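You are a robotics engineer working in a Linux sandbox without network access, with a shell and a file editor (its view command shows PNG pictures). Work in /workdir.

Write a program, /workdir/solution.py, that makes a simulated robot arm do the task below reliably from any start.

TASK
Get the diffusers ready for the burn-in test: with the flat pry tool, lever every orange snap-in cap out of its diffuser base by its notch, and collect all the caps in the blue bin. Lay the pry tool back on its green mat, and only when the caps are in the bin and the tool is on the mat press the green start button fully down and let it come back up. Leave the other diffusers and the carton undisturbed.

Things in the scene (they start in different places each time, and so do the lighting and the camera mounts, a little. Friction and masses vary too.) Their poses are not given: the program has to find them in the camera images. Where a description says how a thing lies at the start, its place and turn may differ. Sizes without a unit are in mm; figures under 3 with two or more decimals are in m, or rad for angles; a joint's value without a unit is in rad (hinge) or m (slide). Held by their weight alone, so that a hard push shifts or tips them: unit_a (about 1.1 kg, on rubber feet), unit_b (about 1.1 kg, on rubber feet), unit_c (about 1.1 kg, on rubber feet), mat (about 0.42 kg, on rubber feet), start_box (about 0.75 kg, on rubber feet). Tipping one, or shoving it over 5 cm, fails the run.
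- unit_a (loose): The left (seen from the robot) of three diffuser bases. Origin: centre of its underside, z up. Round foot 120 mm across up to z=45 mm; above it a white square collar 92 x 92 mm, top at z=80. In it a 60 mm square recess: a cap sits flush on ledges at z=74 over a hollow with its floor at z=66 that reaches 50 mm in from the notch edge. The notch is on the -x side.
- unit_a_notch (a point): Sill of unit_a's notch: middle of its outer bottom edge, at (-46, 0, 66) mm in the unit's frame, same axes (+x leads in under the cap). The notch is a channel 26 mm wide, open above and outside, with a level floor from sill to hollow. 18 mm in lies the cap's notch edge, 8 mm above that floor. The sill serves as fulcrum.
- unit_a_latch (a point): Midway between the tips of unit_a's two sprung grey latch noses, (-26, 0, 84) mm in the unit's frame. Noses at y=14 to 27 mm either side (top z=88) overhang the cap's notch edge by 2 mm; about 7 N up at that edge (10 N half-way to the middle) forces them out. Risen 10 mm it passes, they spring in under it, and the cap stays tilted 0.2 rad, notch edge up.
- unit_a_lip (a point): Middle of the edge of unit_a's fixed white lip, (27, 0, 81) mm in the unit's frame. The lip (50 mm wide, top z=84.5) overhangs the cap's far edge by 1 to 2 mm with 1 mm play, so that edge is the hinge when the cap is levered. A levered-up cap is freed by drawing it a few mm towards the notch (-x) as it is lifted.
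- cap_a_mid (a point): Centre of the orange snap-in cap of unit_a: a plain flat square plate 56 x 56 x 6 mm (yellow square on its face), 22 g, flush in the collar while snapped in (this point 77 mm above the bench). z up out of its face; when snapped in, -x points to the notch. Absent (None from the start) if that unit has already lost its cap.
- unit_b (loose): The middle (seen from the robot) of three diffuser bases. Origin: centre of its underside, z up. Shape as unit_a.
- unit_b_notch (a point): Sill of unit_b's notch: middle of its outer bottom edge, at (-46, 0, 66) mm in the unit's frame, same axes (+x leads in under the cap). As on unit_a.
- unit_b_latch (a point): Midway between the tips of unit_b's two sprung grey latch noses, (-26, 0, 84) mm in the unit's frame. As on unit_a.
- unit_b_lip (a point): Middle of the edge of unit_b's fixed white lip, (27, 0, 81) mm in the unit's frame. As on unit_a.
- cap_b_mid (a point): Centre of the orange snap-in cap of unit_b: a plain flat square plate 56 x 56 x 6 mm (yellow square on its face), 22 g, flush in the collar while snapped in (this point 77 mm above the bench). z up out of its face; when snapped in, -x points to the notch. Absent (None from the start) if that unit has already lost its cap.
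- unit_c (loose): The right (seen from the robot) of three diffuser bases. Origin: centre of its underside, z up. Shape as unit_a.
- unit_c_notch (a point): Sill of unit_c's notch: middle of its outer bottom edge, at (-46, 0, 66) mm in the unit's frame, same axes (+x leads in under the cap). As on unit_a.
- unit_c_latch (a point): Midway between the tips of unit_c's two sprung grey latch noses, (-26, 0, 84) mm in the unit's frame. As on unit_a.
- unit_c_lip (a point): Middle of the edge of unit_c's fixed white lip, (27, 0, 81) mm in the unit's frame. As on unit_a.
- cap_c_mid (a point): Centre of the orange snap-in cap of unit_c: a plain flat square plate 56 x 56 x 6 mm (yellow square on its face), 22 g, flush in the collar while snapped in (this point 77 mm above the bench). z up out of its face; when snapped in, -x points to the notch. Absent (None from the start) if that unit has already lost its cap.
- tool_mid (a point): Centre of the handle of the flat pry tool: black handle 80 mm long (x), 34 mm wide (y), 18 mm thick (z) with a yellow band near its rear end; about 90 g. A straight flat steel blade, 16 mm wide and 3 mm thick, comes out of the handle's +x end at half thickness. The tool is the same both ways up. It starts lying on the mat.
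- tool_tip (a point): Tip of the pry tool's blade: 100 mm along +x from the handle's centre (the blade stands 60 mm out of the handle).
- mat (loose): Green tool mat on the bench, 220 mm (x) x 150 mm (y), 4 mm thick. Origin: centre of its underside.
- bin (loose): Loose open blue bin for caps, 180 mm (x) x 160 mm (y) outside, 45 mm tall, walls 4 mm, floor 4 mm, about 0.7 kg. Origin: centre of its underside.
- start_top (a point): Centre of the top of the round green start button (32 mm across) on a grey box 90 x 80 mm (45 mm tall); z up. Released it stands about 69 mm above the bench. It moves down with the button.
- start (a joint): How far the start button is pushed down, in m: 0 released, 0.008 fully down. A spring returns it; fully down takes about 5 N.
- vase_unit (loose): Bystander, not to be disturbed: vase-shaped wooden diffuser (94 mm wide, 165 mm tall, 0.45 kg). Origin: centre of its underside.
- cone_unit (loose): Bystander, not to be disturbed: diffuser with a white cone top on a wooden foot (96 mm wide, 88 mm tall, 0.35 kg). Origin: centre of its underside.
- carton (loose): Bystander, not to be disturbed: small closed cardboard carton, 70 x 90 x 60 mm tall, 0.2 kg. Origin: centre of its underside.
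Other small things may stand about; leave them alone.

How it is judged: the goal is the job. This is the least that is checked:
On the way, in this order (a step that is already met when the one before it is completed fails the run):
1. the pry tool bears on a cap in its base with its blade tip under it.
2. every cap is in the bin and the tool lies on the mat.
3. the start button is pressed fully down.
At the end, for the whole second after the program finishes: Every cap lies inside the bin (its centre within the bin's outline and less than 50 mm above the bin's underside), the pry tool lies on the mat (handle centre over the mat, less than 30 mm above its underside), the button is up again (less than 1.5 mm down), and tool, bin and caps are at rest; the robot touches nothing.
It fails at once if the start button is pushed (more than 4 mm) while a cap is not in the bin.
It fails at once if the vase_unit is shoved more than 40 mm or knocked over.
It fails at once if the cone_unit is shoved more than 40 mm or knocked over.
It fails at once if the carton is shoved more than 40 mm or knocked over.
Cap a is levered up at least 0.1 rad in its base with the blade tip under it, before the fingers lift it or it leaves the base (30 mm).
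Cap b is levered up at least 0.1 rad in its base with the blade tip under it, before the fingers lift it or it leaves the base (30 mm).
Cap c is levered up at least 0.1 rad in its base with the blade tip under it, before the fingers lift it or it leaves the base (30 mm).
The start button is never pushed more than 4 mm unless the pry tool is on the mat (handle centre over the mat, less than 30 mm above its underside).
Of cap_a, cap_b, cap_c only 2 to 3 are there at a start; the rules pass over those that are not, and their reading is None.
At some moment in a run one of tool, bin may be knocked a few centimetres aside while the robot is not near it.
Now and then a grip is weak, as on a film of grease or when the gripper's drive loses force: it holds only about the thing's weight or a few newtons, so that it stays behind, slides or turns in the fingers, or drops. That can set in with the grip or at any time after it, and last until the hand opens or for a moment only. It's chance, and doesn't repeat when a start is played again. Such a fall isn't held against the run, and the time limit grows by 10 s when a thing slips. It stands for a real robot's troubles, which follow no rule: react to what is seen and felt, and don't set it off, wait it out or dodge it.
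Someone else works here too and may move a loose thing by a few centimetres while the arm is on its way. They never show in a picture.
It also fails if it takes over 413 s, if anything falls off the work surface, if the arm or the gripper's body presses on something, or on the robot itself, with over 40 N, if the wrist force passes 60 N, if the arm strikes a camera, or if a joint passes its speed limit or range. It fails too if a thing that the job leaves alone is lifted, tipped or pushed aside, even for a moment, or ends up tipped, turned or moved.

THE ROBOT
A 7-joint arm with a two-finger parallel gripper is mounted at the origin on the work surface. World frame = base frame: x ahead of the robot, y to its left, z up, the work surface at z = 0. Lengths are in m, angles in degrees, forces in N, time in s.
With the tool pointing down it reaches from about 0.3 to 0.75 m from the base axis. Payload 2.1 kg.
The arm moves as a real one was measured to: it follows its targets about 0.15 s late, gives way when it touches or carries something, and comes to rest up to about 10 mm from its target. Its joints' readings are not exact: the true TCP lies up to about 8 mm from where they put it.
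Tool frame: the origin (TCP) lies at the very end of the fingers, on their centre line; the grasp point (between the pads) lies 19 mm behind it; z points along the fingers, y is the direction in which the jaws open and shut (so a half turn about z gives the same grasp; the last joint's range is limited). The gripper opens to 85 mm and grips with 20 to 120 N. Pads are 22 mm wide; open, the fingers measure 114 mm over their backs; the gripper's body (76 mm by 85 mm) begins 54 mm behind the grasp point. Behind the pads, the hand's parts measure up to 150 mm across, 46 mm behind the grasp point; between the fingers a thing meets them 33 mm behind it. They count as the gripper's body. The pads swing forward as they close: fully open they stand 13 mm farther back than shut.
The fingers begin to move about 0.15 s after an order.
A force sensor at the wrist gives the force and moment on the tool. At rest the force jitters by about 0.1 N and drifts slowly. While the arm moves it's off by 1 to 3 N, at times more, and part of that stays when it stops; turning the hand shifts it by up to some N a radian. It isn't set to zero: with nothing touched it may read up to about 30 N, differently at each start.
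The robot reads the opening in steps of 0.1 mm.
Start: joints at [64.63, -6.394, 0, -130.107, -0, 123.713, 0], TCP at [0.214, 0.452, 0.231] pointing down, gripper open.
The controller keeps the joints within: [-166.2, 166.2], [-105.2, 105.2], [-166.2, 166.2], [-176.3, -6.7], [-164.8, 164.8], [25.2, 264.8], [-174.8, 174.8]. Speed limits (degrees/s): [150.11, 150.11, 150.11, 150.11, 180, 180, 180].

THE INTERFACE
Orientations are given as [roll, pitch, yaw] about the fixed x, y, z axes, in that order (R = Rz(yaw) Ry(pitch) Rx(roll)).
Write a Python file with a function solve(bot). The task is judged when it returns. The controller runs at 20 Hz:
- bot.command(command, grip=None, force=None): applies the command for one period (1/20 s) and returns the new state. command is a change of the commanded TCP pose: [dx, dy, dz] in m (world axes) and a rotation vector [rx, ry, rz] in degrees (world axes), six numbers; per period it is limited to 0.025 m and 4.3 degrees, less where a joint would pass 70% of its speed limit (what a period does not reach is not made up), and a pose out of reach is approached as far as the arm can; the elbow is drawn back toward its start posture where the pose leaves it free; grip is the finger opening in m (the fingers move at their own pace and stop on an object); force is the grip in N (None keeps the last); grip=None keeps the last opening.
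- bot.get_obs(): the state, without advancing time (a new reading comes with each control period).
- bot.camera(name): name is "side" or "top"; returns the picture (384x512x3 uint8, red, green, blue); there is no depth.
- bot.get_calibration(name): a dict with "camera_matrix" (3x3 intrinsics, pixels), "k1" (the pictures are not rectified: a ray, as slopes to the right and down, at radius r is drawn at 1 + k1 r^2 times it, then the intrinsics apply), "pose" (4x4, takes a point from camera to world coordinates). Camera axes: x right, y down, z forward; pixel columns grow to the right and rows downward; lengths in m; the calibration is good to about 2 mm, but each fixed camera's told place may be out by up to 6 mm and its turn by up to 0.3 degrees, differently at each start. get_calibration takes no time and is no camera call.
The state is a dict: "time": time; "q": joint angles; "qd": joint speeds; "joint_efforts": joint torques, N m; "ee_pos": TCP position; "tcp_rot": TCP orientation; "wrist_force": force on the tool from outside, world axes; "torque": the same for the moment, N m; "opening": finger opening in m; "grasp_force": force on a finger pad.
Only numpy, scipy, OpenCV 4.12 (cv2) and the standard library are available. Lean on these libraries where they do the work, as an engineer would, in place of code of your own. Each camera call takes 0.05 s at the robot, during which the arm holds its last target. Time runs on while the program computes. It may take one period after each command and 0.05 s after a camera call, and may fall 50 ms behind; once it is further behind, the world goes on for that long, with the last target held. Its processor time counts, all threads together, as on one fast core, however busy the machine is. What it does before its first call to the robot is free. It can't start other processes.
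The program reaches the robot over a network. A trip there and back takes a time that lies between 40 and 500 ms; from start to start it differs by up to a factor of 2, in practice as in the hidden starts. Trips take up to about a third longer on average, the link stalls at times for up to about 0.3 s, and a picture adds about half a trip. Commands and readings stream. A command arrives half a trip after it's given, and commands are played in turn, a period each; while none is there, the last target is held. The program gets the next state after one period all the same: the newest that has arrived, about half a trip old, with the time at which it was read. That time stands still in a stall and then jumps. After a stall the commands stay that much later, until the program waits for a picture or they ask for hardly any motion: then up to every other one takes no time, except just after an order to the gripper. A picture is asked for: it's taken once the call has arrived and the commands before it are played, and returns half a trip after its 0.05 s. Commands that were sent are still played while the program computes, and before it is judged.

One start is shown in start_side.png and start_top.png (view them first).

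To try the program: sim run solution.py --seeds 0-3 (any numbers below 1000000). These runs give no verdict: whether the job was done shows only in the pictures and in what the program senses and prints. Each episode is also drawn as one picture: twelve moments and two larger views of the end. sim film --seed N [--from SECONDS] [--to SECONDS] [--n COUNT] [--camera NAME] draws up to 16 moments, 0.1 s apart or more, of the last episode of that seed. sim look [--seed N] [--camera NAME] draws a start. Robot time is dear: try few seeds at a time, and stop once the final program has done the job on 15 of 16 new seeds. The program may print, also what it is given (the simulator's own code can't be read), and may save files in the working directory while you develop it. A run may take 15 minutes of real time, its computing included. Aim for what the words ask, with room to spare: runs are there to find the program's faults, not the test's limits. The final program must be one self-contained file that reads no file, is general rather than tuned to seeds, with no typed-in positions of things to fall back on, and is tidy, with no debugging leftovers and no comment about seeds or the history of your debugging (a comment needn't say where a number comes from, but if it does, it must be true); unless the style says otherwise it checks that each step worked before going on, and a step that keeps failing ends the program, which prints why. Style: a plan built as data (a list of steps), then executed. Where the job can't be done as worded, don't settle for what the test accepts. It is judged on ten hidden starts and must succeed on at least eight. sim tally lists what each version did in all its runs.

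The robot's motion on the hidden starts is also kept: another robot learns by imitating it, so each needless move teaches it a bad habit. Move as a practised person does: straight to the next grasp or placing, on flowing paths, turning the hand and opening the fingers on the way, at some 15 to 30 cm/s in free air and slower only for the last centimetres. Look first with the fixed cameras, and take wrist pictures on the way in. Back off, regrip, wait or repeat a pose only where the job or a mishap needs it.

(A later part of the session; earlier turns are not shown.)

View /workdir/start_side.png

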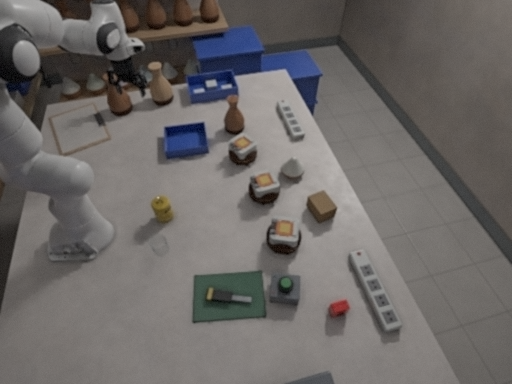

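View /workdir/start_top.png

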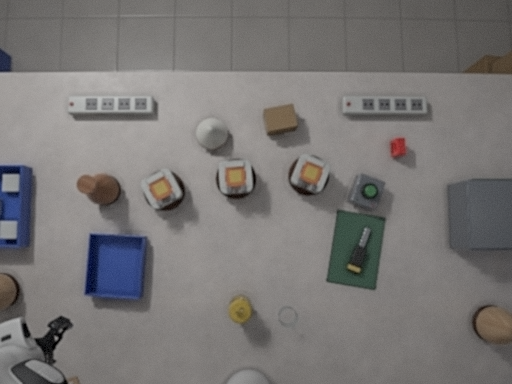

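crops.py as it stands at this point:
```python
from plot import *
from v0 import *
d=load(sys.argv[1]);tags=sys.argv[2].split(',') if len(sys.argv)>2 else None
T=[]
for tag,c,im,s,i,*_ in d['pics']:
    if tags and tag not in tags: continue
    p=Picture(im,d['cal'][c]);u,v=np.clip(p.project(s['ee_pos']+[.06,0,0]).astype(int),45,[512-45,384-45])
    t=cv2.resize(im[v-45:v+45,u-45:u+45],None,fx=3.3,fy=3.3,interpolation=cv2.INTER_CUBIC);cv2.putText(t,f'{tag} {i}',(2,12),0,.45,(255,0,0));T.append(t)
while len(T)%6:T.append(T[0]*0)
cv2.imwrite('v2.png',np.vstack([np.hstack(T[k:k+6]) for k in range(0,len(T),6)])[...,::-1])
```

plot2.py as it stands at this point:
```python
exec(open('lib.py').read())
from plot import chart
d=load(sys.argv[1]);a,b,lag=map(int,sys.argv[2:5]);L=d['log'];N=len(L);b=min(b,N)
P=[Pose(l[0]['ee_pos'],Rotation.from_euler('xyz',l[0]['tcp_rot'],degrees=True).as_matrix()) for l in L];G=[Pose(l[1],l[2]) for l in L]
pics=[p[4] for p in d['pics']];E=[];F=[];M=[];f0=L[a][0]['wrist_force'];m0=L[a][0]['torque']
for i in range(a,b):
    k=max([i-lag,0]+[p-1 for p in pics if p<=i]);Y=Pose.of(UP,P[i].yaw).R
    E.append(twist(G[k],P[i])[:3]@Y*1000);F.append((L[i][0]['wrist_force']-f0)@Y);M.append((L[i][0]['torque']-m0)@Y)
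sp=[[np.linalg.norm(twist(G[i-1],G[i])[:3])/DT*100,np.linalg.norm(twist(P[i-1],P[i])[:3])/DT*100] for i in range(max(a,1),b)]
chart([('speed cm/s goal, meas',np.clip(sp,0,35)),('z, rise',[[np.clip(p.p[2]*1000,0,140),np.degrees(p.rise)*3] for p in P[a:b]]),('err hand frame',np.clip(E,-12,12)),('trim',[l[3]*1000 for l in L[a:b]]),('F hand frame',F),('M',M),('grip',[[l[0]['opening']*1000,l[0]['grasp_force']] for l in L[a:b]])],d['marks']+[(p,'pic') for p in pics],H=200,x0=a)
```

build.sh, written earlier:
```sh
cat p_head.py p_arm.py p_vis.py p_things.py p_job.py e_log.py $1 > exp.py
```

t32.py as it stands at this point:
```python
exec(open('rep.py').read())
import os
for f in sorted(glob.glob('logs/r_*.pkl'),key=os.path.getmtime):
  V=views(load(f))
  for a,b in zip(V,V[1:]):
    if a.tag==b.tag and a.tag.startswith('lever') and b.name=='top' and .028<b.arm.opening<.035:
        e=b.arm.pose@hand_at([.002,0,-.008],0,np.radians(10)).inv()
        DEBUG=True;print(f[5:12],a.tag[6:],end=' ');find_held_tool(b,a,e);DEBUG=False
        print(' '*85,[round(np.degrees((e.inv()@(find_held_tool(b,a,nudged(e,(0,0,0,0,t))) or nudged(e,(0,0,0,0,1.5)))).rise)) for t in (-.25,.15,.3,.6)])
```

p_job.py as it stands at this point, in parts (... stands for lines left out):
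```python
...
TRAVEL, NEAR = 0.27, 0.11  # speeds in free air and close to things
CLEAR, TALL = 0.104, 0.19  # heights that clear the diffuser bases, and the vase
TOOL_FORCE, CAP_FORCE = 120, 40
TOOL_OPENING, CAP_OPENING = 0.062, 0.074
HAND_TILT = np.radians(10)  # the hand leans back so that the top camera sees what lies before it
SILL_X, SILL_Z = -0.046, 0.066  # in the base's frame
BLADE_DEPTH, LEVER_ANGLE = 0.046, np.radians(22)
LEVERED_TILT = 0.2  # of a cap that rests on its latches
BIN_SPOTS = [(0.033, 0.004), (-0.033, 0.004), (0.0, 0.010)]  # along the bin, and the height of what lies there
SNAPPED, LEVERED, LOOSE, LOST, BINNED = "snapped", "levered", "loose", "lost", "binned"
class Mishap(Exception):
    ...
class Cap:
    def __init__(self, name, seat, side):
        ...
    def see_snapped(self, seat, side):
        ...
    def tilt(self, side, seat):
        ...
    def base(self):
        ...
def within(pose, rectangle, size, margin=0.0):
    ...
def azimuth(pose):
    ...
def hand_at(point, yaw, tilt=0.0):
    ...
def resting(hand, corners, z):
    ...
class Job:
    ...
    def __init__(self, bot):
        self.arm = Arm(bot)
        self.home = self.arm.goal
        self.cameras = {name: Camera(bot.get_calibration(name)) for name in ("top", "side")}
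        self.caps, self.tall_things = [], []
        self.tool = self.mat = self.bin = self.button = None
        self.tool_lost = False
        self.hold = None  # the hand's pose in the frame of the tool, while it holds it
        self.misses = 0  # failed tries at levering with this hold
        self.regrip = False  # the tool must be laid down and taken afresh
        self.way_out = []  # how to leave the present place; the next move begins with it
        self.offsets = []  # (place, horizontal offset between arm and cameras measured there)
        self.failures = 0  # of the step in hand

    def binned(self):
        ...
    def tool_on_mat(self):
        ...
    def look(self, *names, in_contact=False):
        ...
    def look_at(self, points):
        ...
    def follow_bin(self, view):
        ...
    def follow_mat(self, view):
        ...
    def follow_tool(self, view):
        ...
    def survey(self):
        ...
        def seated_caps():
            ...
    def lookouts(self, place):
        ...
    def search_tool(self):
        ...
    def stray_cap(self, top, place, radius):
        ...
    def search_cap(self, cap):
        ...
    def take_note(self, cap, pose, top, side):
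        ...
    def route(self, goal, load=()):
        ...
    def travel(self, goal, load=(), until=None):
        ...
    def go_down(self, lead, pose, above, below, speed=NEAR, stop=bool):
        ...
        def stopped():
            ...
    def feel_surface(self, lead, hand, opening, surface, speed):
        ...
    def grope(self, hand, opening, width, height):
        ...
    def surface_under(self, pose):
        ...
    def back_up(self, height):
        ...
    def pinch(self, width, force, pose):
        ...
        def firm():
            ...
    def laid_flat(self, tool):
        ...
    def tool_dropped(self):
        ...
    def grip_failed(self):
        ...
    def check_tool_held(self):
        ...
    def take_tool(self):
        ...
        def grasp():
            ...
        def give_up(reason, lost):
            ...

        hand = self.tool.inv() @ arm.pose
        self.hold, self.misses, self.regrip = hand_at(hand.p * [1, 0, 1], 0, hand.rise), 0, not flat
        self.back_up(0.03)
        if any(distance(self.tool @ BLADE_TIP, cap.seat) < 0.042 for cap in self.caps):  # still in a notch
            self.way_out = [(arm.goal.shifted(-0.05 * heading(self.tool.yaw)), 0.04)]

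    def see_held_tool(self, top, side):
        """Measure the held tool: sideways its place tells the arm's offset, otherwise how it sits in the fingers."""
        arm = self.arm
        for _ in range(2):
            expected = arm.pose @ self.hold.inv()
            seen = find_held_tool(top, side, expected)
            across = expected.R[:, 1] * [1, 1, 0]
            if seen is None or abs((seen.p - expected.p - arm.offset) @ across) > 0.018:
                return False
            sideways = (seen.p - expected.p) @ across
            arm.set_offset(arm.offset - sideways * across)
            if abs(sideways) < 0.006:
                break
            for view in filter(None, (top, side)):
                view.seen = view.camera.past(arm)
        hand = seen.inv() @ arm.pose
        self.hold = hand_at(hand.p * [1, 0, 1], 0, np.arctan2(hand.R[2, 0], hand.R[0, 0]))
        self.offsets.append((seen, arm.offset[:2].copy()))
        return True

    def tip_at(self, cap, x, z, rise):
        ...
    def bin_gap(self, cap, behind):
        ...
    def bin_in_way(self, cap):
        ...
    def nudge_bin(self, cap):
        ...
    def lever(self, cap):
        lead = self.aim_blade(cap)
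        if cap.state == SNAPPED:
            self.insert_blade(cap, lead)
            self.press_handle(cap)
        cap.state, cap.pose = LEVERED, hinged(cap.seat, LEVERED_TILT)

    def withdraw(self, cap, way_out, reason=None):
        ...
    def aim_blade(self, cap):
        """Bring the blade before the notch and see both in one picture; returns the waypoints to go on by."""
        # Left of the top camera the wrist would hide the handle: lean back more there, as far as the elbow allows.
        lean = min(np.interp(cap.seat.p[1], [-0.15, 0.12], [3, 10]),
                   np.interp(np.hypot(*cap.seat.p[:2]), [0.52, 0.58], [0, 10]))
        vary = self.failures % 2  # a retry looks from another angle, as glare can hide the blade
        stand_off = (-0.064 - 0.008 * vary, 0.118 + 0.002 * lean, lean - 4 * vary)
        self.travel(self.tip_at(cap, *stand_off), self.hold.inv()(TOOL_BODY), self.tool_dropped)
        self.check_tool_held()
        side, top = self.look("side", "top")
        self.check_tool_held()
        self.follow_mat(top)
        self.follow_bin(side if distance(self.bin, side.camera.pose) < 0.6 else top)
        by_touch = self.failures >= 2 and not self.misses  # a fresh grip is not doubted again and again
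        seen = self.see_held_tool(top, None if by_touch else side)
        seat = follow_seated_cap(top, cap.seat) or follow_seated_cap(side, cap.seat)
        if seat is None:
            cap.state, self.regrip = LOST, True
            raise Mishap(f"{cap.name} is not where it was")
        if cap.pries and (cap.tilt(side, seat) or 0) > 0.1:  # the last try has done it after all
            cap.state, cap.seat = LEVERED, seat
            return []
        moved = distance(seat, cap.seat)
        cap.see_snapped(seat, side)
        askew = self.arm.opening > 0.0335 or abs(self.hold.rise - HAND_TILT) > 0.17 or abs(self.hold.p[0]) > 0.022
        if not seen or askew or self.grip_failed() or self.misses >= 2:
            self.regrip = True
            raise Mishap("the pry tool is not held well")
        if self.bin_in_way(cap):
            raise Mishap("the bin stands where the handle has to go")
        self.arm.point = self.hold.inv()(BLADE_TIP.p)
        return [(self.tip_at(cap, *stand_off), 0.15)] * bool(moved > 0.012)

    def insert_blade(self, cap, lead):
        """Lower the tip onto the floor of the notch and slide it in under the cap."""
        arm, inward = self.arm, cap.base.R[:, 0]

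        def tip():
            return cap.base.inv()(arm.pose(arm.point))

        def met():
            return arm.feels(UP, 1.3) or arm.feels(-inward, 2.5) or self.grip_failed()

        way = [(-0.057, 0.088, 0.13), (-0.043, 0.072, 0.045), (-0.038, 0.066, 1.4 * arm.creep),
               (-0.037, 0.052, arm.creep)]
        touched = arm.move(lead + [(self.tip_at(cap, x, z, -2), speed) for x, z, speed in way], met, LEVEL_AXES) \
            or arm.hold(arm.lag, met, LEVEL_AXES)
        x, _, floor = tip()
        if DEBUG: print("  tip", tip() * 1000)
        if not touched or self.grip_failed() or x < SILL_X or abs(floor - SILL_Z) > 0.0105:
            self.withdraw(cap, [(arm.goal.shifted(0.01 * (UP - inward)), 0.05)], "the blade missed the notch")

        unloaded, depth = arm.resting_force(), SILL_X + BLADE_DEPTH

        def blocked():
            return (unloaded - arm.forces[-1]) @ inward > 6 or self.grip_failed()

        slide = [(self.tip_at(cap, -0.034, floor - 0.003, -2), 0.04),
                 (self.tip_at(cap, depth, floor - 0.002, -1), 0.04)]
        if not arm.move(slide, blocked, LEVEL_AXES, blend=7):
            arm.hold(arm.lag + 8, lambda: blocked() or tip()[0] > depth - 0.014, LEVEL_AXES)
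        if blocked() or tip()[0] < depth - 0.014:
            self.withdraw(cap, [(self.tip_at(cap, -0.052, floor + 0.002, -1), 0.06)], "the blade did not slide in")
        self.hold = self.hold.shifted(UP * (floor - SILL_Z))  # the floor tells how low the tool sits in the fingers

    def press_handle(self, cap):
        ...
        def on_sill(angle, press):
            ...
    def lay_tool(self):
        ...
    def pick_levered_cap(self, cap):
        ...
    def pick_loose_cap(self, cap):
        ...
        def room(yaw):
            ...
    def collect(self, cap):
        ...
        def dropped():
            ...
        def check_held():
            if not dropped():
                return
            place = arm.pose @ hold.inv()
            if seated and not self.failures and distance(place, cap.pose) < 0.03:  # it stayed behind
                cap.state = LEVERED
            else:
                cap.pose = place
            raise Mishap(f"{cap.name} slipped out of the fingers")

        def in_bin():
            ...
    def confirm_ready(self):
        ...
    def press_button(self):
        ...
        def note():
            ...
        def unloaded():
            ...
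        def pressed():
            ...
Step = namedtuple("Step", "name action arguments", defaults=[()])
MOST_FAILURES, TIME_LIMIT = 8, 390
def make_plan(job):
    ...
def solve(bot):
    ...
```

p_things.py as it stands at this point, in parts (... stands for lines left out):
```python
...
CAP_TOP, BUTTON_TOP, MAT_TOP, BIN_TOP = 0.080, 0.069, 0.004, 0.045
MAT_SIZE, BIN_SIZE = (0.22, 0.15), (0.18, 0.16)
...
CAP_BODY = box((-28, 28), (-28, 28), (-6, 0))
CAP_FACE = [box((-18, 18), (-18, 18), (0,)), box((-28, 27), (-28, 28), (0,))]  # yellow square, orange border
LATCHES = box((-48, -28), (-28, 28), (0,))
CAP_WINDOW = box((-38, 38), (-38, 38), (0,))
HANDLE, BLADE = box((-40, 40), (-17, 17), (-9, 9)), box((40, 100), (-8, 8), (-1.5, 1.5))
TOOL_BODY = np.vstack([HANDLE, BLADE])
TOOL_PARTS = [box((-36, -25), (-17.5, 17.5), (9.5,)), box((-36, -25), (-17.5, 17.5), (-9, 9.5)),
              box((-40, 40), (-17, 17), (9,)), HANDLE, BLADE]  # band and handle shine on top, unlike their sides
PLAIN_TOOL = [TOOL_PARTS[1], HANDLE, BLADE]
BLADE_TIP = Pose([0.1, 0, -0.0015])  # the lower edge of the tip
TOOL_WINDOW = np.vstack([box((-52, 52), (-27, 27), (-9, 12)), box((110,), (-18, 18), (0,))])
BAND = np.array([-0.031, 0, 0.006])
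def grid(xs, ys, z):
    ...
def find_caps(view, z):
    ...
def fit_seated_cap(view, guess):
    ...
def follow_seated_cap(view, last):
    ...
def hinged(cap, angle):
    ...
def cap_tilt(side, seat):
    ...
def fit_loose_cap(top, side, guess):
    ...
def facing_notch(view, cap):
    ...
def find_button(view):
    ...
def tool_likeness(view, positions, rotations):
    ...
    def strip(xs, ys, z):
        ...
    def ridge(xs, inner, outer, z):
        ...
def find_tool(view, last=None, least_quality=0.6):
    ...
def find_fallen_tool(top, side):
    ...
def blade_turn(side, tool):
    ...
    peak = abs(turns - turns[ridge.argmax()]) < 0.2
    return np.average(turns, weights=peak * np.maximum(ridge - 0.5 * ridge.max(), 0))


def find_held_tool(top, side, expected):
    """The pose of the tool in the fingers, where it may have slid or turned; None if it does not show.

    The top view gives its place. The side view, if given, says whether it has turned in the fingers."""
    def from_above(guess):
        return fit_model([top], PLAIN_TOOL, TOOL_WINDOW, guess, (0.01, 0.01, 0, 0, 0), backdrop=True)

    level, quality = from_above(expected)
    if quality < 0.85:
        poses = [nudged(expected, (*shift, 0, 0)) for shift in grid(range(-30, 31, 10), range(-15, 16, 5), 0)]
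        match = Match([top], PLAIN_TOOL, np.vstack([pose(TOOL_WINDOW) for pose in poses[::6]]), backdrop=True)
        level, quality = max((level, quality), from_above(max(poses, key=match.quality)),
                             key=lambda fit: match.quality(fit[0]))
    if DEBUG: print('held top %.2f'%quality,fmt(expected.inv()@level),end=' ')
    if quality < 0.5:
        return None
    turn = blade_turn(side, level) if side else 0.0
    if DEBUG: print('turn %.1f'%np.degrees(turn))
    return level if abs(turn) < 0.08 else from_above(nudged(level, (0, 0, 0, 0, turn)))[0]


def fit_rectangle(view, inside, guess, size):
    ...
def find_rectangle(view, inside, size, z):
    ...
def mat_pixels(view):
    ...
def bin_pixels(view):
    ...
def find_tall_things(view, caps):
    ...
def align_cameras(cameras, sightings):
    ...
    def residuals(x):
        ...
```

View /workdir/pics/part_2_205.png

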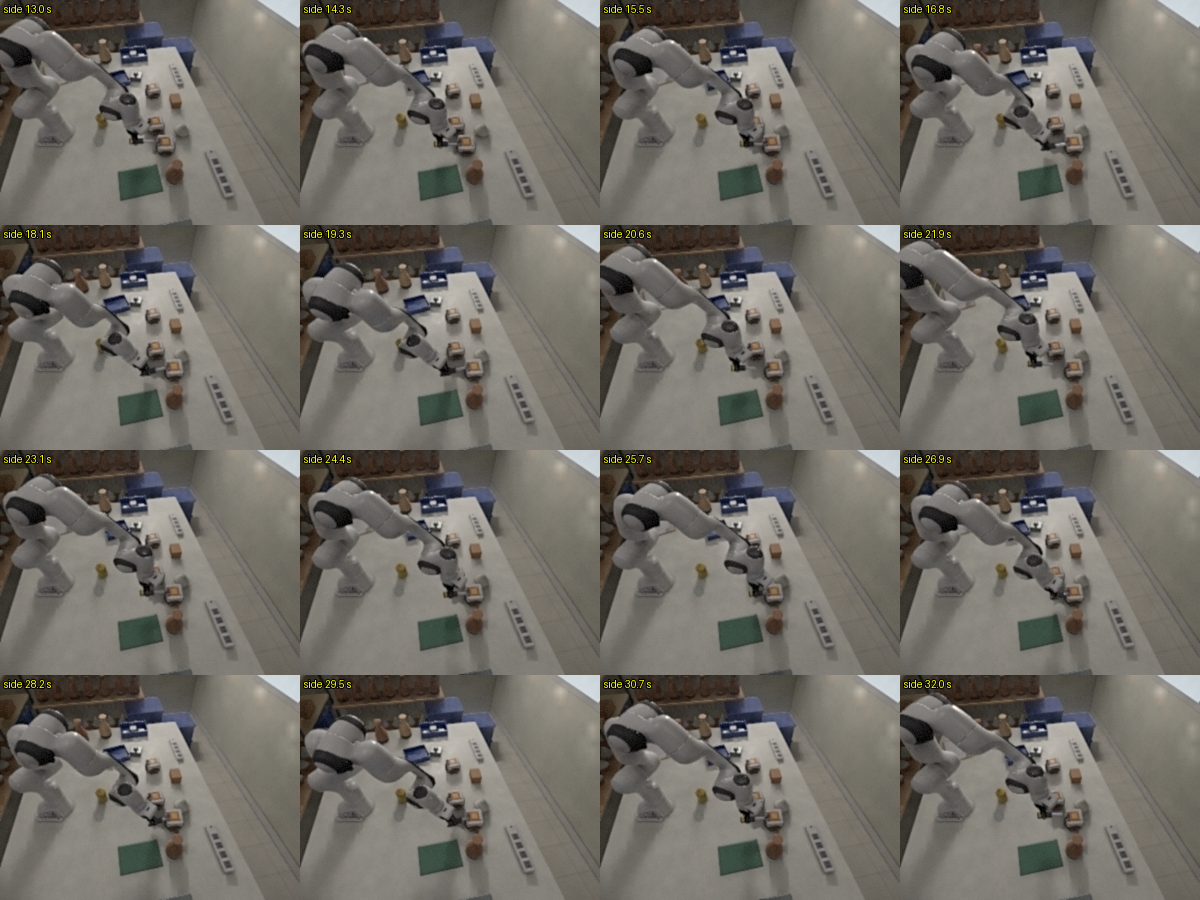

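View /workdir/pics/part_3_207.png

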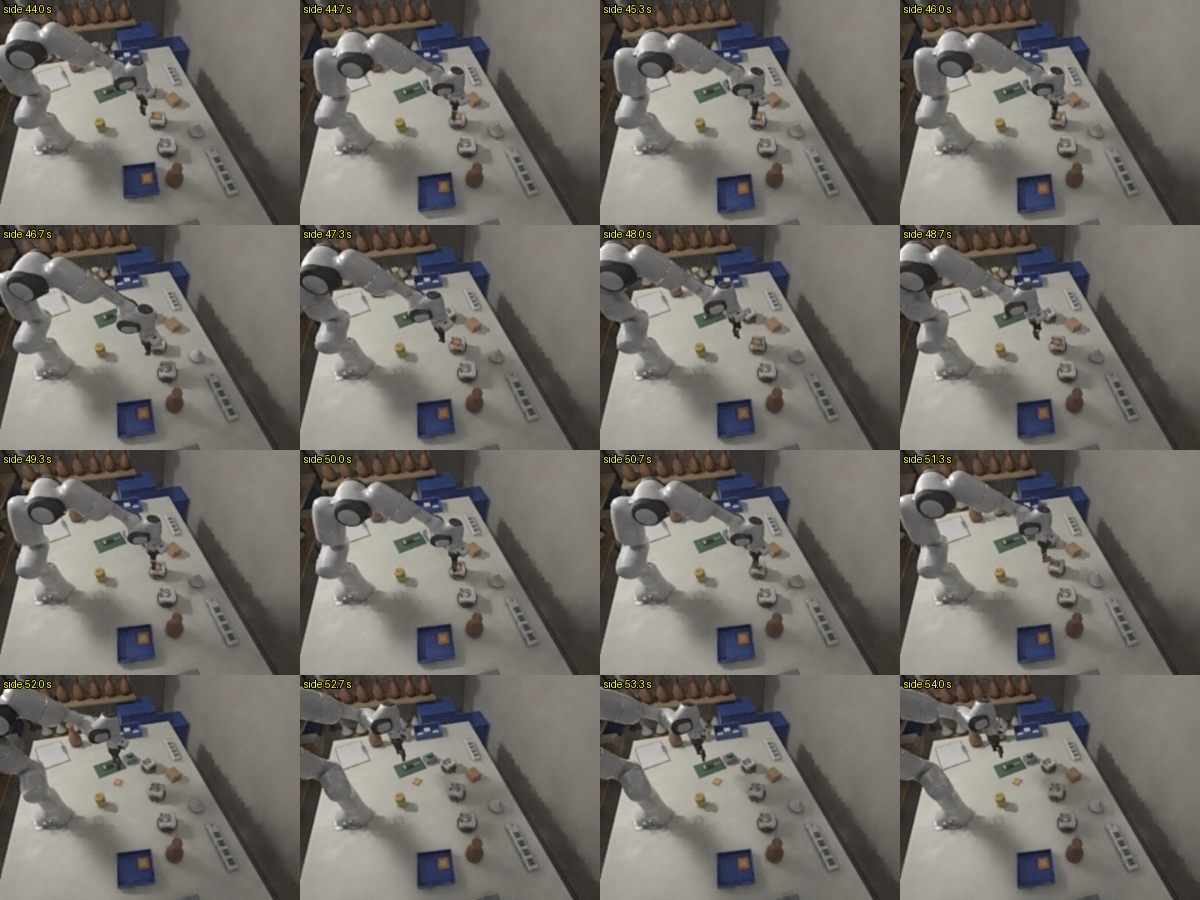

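```bash
cd /workdir && cat > hook.py <<'E'
class _Stop(Exception): pass
def _halt(s,r,c): s.travel(s.tip_at(c,-.064,.12,3));s.look('side','top');raise _Stop()
_wrap(Job,'lever',_halt)
_s2=solve
def solve(bot):
    try:_s2(bot)
    except _Stop: pass
E
sh build.sh hook.py; sim run exp.py --seeds 205 | tee out.txt; f=$(grep -o 'logs/r_[0-9]*.pkl' out.txt); python3 crops.py $f lever; python3 plot2.py $f 150 700 10
```

View /workdir/v2.png

View /workdir/v.png

```text
seed 205: ran (32.92 s, 0.55 s of it while the program computed)
  peaks (forces smoothed over 0.04 s; joint_speed as a share of its limit): {'wrist_N': 11.26, 'joint_speed': 0.32}
  printed:
    -- 0.0 survey 0
    lag 9 ['(628.8 241.4 80.0 | 6.5 0.0)', '(584.7 -66.5 80.0 | 0.7 0.0)', '(611.3 -219.9 80.0 | -6.5 0.0)'] tool (423.5 -395.0 14.0 | -4.7 0.0) btn (532.2 441.8 69.0 | 0.0 0.0) mat (434.0 -382.3 4.0 | 0.9 0.0) bin (369.4 432.9 45.0 | 12.1 0.0) [[0.77, 0.13], [0.62, -0.39], [0.25, 0.03]]
    -- 0.8 take_tool 2
      hold (2.6 0.0 -7.3 | 0.0 9.9) off [0.     0.     4.4467]
    -- 8.9 lever 148
    held top 0.82 (-0.0 2.2 -0.0 | 0.0 -0.0)      side ridge 0.34 level 0.05 turn 6.8
      hold (3.2 0.0 -7.8 | 0.0 3.1) off [-0.2693 -2.7174  4.4467]
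      tip [-45.4019   1.8887  71.4087]
      tilt -0.03524443918544351 flat -0.03008749067662279
      tilt -0.021885463073474058 flat -0.03008749067662279
    18.5 s: could not lever cap 3: the cap did not come up
    -- 18.5 lever 301
    held top 0.84 (1.8 -0.1 0.1 | 0.0 0.0)      side ridge 0.16 level 0.16 turn 0.0
      hold (1.4 0.0 -2.5 | 0.0 3.1) off [-0.2566 -2.6165  4.4467]
      tilt 0.01646940958038043 flat -0.03008749067662279
      tip [-38.7806   0.5837  72.5382]
      tilt 0.12430834549977568 flat -0.01361808109624236
      tilt 0.1358971735679297 flat -0.01361808109624236
    logs/r_6609.pkl
seed 205 drawn, picture: /workdir/pics/film_35_205.png
1 run
```

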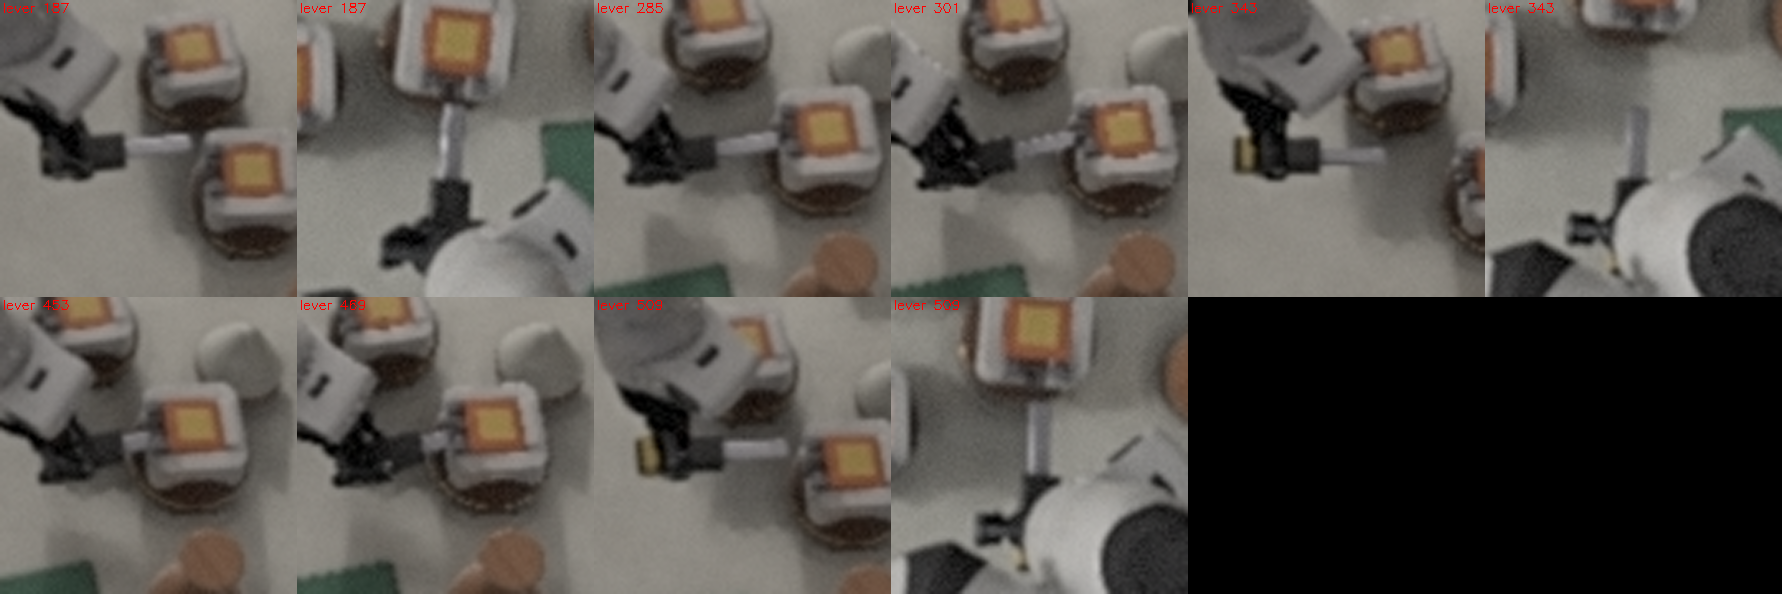

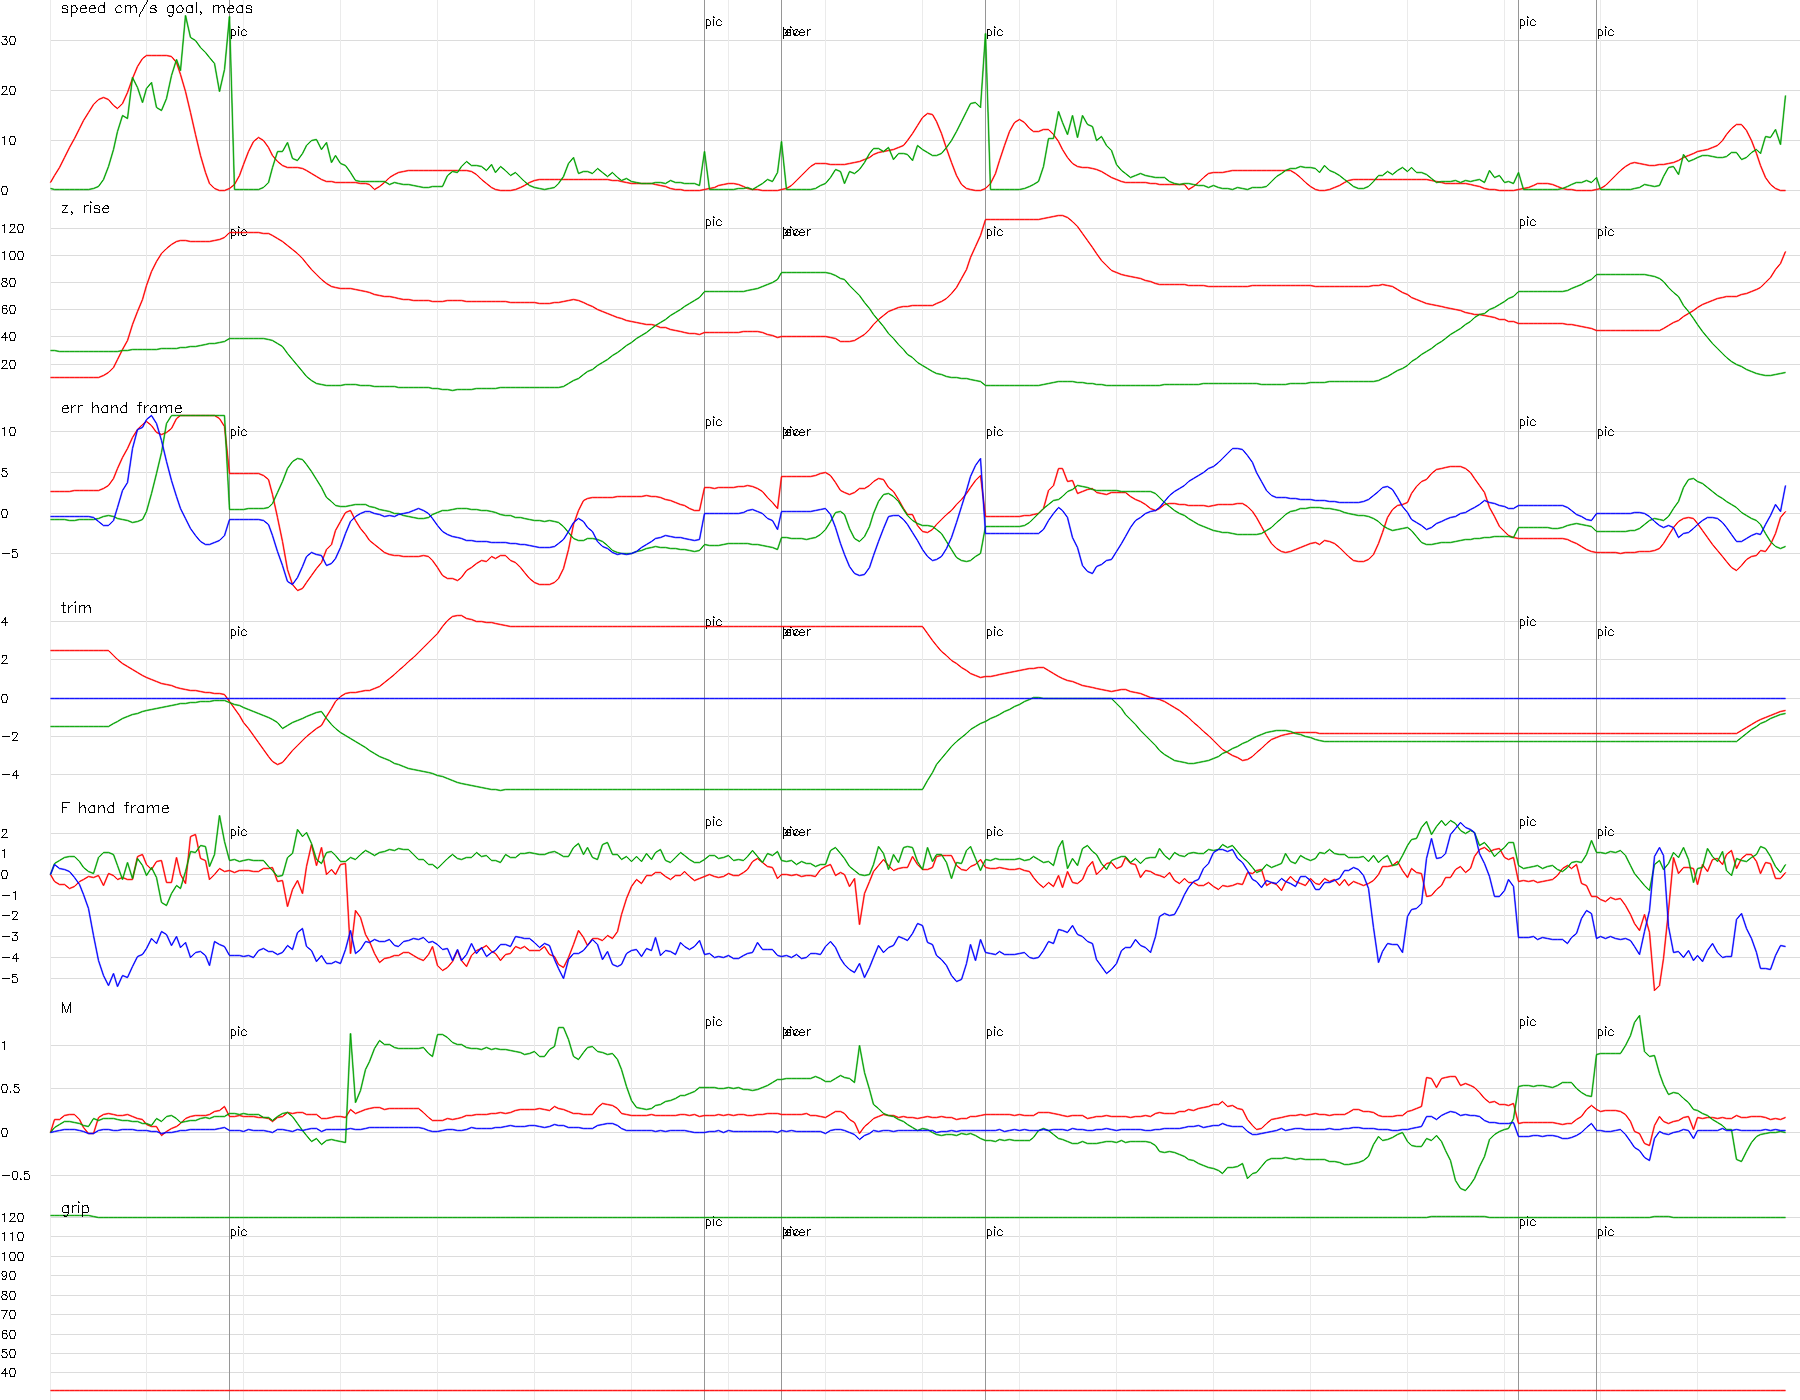

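```bash
cd /workdir && cat > t35.py <<'E'
exec(open('lib.py').read())
import os
for f in sorted(glob.glob('logs/r_*.pkl'),key=os.path.getmtime):
    d=load(f);L=d['log'];M=d['moves']+[len(L)];out=[]
    for a,b in zip(M,M[1:]):
        if a<20 or b-a<12 or b+12>len(L): continue
        dp=L[b-1][1]-L[a-1][1];h=Pose(R=L[a][2]);inw=heading(h.yaw)
        if L[a][0]['grasp_force']>100 and .028<dp@inw<.048 and abs(dp[2])<.012 and .05<L[a][1][2]<.09:
            F=np.array([l[0]['wrist_force'] for l in L[a-14:b+6]]);F=F-np.median(F[:8],0)
            push=-F@inw;r=push-.4*np.maximum(F[:,2],0)
            out.append('%d touch(up %.1f in %.1f) slide in %.1f r %.1f'%(a,F[13,2],push[13],push[14:].max(),r[14:].max()))
    print(f[5:12],' | '.join(out))
E
python3 t35.py; grep -n "def insert_blade" -A34 p_job.py
```

```text
r_52332 211 touch(up 1.8 in 0.5) slide in 1.0 r -0.2 | 390 touch(up 1.8 in 0.3) slide in 1.3 r -0.0 | 570 touch(up 1.7 in 0.1) slide in 1.1 r -0.2
r_95767 201 touch(up 1.9 in 0.6) slide in 0.9 r -0.1 | 389 touch(up 1.8 in 0.2) slide in 0.9 r 0.2 | 606 touch(up 1.8 in 0.2) slide in 1.2 r 0.3
r_32849 199 touch(up 1.6 in 0.2) slide in 0.9 r -0.1 | 368 touch(up 1.7 in -0.1) slide in 0.9 r -0.3 | 537 touch(up 1.6 in 0.2) slide in 0.8 r -0.1
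r_56731 239 touch(up 1.7 in 0.2) slide in 1.2 r 0.1 | 408 touch(up 2.0 in 0.6) slide in 1.6 r 0.1
r_15432 272 touch(up 2.8 in 0.7) slide in 1.4 r 0.0 | 423 touch(up 2.6 in 0.7) slide in 1.3 r 0.3 | 578 touch(up 2.6 in 0.5) slide in 1.2 r -0.2
r_1118. 207 touch(up 1.7 in 0.4) slide in 1.1 r -0.0 | 774 touch(up 1.6 in 0.4) slide in 1.0 r -0.3 | 951 touch(up 1.6 in 0.3) slide in 1.0 r -0.2
r_87728 438 touch(up 1.7 in 0.2) slide in 1.1 r -0.2 | 637 touch(up 1.6 in 0.4) slide in 0.7 r 0.6
r_18240 246 touch(up 1.8 in 0.4) slide in 1.1 r -0.0 | 627 touch(up 1.8 in 0.6) slide in 1.3 r 0.2 | 825 touch(up 1.6 in 0.4) slide in 1.1 r -0.0 | 1429 touch(up 2.0 in 0.7) slide in 1.2 r -0.0
r_8272. 216 touch(up 1.6 in 0.3) slide in 1.3 r 0.1 | 744 touch(up 1.6 in 0.4) slide in 1.3 r 0.2 | 918 touch(up 1.8 in 0.2) slide in 1.2 r -0.2 | 1093 touch(up 1.8 in 0.2) slide in 1.2 r -0.1 | 2070 touch(up 1.6 in 0.4) slide in 1.4 r 0.2
r_33470 223 touch(up 1.7 in 0.2) slide in 0.9 r -0.2 | 378 touch(up 1.7 in 0.2) slide in 1.0 r -0.2
r_15406 236 touch(up 1.7 in 0.2) slide in 0.9 r -0.2 | 404 touch(up 1.7 in 0.4) slide in 1.3 r 0.1
r_17748 198 touch(up 1.6 in 0.2) slide in 0.7 r -0.5 | 371 touch(up 1.8 in 0.1) slide in 0.8 r -0.5
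r_94599 194 touch(up 2.0 in 0.3) slide in 1.4 r 0.1 | 464 touch(up 1.8 in 0.4) slide in 1.3 r -0.1
r_61441 198 touch(up 1.8 in 0.5) slide in 1.6 r 0.2 | 373 touch(up 1.8 in 0.3) slide in 0.9 r -0.3 | 541 touch(up 1.7 in 0.3) slide in 1.4 r -0.0
r_6609. 217 touch(up 0.9 in 3.7) slide in 5.1 r 4.8 | 385 touch(up 2.6 in 0.5) slide in 1.1 r -0.3
445:    def insert_blade(self, cap, lead):
446-        """Lower the tip onto the floor of the notch and slide it in under the cap."""
447-        arm, inward = self.arm, cap.base.R[:, 0]
448-
449-        def tip():
450-            return cap.base.inv()(arm.pose(arm.point))
451-
452-        def met():
453-            return arm.feels(UP, 1.3) or arm.feels(-inward, 2.5) or self.grip_failed()
454-
455-        way = [(-0.057, 0.088, 0.13), (-0.043, 0.072, 0.045), (-0.038, 0.066, 1.4 * arm.creep),
456-               (-0.037, 0.052, arm.creep)]
457-        touched = arm.move(lead + [(self.tip_at(cap, x, z, -2), speed) for x, z, speed in way], met, LEVEL_AXES) \
458-            or arm.hold(arm.lag, met, LEVEL_AXES)
459-        x, _, floor = tip()
460-        if DEBUG: print("  tip", tip() * 1000)
461-        if not touched or self.grip_failed() or x < SILL_X or abs(floor - SILL_Z) > 0.0105:
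462-            self.withdraw(cap, [(arm.goal.shifted(0.01 * (UP - inward)), 0.05)], "the blade missed the notch")
463-
464-        unloaded, depth = arm.resting_force(), SILL_X + BLADE_DEPTH
465-
466-        def blocked():
467-            return (unloaded - arm.forces[-1]) @ inward > 6 or self.grip_failed()
468-
469-        slide = [(self.tip_at(cap, -0.034, floor - 0.003, -2), 0.04),
470-                 (self.tip_at(cap, depth, floor - 0.002, -1), 0.04)]
471-        if not arm.move(slide, blocked, LEVEL_AXES, blend=7):
472-            arm.hold(arm.lag + 8, lambda: blocked() or tip()[0] > depth - 0.014, LEVEL_AXES)
473-        if blocked() or tip()[0] < depth - 0.014:
474-            self.withdraw(cap, [(self.tip_at(cap, -0.052, floor + 0.002, -1), 0.06)], "the blade did not slide in")
475-        self.hold = self.hold.shifted(UP * (floor - SILL_Z))  # the floor tells how low the tool sits in the fingers
476-
477-    def press_handle(self, cap):
478-        """Press the handle down, with the sill as the fulcrum, and see that the cap has come up."""
479-        arm, unloaded = self.arm, self.arm.resting_force()
```

```bash
cd /workdir && python3 - <<'E'
def sub(f,pairs):
    s=open(f).read()
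    for a,b in pairs:
        assert a in s,a
        s=s.replace(a,b)
    open(f,'w').write(s)
sub('p_things.py',[("return level if abs(turn) < 0.08 else","return level if abs(turn) < 0.16 else"),
("The side view, if given, says whether it has turned in the fingers.","The side view, if given, shows a large turn; a small one is left to touch.")])
sub('p_job.py',[("abs(self.hold.rise - HAND_TILT) > 0.17","abs(self.hold.rise - HAND_TILT) > 0.12"),
("arm.feels(-inward, 2.5) or","arm.feels(-inward, 2) or"),
('''        if not touched or self.grip_failed() or x < SILL_X or abs(floor - SILL_Z) > 0.0105:
            self.withdraw(cap, [(arm.goal.shifted(0.01 * (UP - inward)), 0.05)], "the blade missed the notch")

        unloaded, depth = arm.resting_force(), SILL_X + BLADE_DEPTH

        def blocked():
            return (unloaded - arm.forces[-1]) @ inward > 6 or self.grip_failed()

''','''        unloaded, depth = arm.resting_force(), SILL_X + BLADE_DEPTH

        def blocked():
            """More resistance than friction on the floor explains; some 4 N are enough to shove the base."""
            force = arm.forces[-1] - unloaded
            return -force @ inward > 1.8 + 0.4 * max(force[2], 0) or self.grip_failed()

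        if not touched or blocked() or x < SILL_X + 0.002 or abs(floor - SILL_Z) > 0.0105:
            self.withdraw(cap, [(arm.goal.shifted(0.01 * UP - 0.02 * inward), 0.08)], "the blade missed the notch")

'''),
("        cap.state, cap.pose = LEVERED, hinged(cap.seat, LEVERED_TILT)\n","            self.misses = 0\n        cap.state, cap.pose = LEVERED, hinged(cap.seat, LEVERED_TILT)\n"),
('''                cap.pose = place
            raise Mishap(f"{cap.name} slipped''','''                cap.pose = place
            arm.grip(CAP_OPENING)  # at once, in case it hangs on edge between the fingers
            arm.hold(4, trim=NO_AXES)
            raise Mishap(f"{cap.name} slipped'''),
])
s=open('p_job.py').read()
s=s.replace('''        if not arm.move(slide, blocked, LEVEL_AXES, blend=7):
            arm.hold(arm.lag + 8, lambda: blocked() or tip()[0] > depth - 0.014, LEVEL_AXES)
        if blocked() or tip()[0] < depth - 0.014:''','''        if not arm.move(slide, blocked, LEVEL_AXES, blend=7):
            arm.hold(arm.lag + 8, lambda: blocked() or tip()[0] > depth - 0.014, LEVEL_AXES)
        if blocked() or tip()[0] < depth - 0.014:''')
open('p_job.py','w').write(s)
E
cat > hook.py <<'E'
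# development only: make the first aim believe in a wrong turn, so that the blade meets the collar's face
_n=[0]
def _wrong(s,r,*a):
    _n[0]+=1
    if _n[0]==1: s.hold=Pose.of([0,0,0],0,np.radians(-6.5))@s.hold;print('  FORCED wrong hold',fmt(s.hold))
_wrap(Job,'see_held_tool',_wrong)
_wrap(Job,'aim_blade',lambda s,r,c:print('  seat',fmt(c.seat)))
class _Stop(Exception): pass
def _halt(s,r,c): s.travel(s.tip_at(c,-.064,.12,3));t,=s.look('top');print(fmt(follow_seated_cap(t,c.pose)));raise _Stop()
_wrap(Job,'lever',_halt)
_s2=solve
def solve(bot):
    try:_s2(bot)
    except _Stop: pass
E
sh build.sh hook.py; sim run exp.py --seeds 205
```

```text
seed 205: ran (40.43 s, 0.75 s of it while the program computed)
  peaks (forces smoothed over 0.04 s; joint_speed as a share of its limit): {'wrist_N': 11.25, 'joint_speed': 0.37}
  printed:
    -- 0.0 survey 0
    lag 9 ['(628.8 241.4 80.0 | 6.5 0.0)', '(584.7 -66.5 80.0 | 0.7 0.0)', '(611.3 -219.9 80.0 | -6.5 0.0)'] tool (423.5 -395.0 14.0 | -4.7 0.0) btn (532.2 441.8 69.0 | 0.0 0.0) mat (434.0 -382.3 4.0 | 0.9 0.0) bin (369.4 432.9 45.0 | 12.1 0.0) [[0.77, 0.13], [0.62, -0.39], [0.25, 0.03]]
    -- 0.8 take_tool 2
      hold (2.7 0.0 -7.3 | 0.0 9.9) off [0.     0.     4.4733]
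    -- 9.0 lever 148
    held top 0.82 (-0.1 2.3 -0.0 | -0.0 -0.0)      side ridge 0.35 level 0.05 turn 6.8
      hold (2.7 0.0 -7.3 | 0.0 9.9) off [-0.2278 -2.2965  4.4733]
      FORCED wrong hold (1.9 0.0 -7.6 | 0.0 3.4)
      seat (611.5 -219.9 80.0 | -7.0 0.0)
      tip [-44.5123   1.7154  70.8633]
    13.5 s: could not lever cap 3: the blade missed the notch
    -- 13.5 lever 218
    held top 0.89 (0.1 0.7 0.0 | -0.0 0.0)      side ridge 0.14 level 0.12 turn 0.0
      hold (1.8 0.0 -7.6 | 0.0 3.4) off [-0.3116 -2.942   4.4733]
      seat (611.5 -220.0 80.0 | -7.3 0.0)
      tip [-44.3543   2.5533  68.8135]
    17.3 s: could not lever cap 3: the blade missed the notch
    -- 17.3 lever 276
    held top 0.87 (0.4 0.0 -0.0 | -0.0 0.0)      side ridge 0.21 level 0.21 turn 0.0
      hold (1.3 0.0 -7.5 | 0.0 3.4) off [-0.2343 -2.3442  4.4733]
    19.3 s: could not lever cap 3: the pry tool is not held well
    -- 19.3 lay_tool 299
    -- 22.0 take_tool 352
      hold (2.3 0.0 -7.4 | 0.0 9.9) off [-0.3116 -2.942   4.4366]
    -- 27.8 lever 459
    held top 0.85 (-2.8 -2.0 -0.0 | 0.0 -0.0) turn 0.0
      hold (5.1 0.0 -7.4 | 0.0 9.9) off [-0.0863 -0.918   4.4366]
      seat (611.5 -220.0 80.0 | -7.2 0.0)
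      tip [-38.7973  -1.3221  65.5685]
      tilt 0.35390659704224486 flat -0.02874762647929261
    (612.3 -219.1 85.4 | -8.2 -11.5)
    logs/r_6609.pkl
seed 205 drawn, picture: /workdir/pics/film_36_205.png
1 run
```

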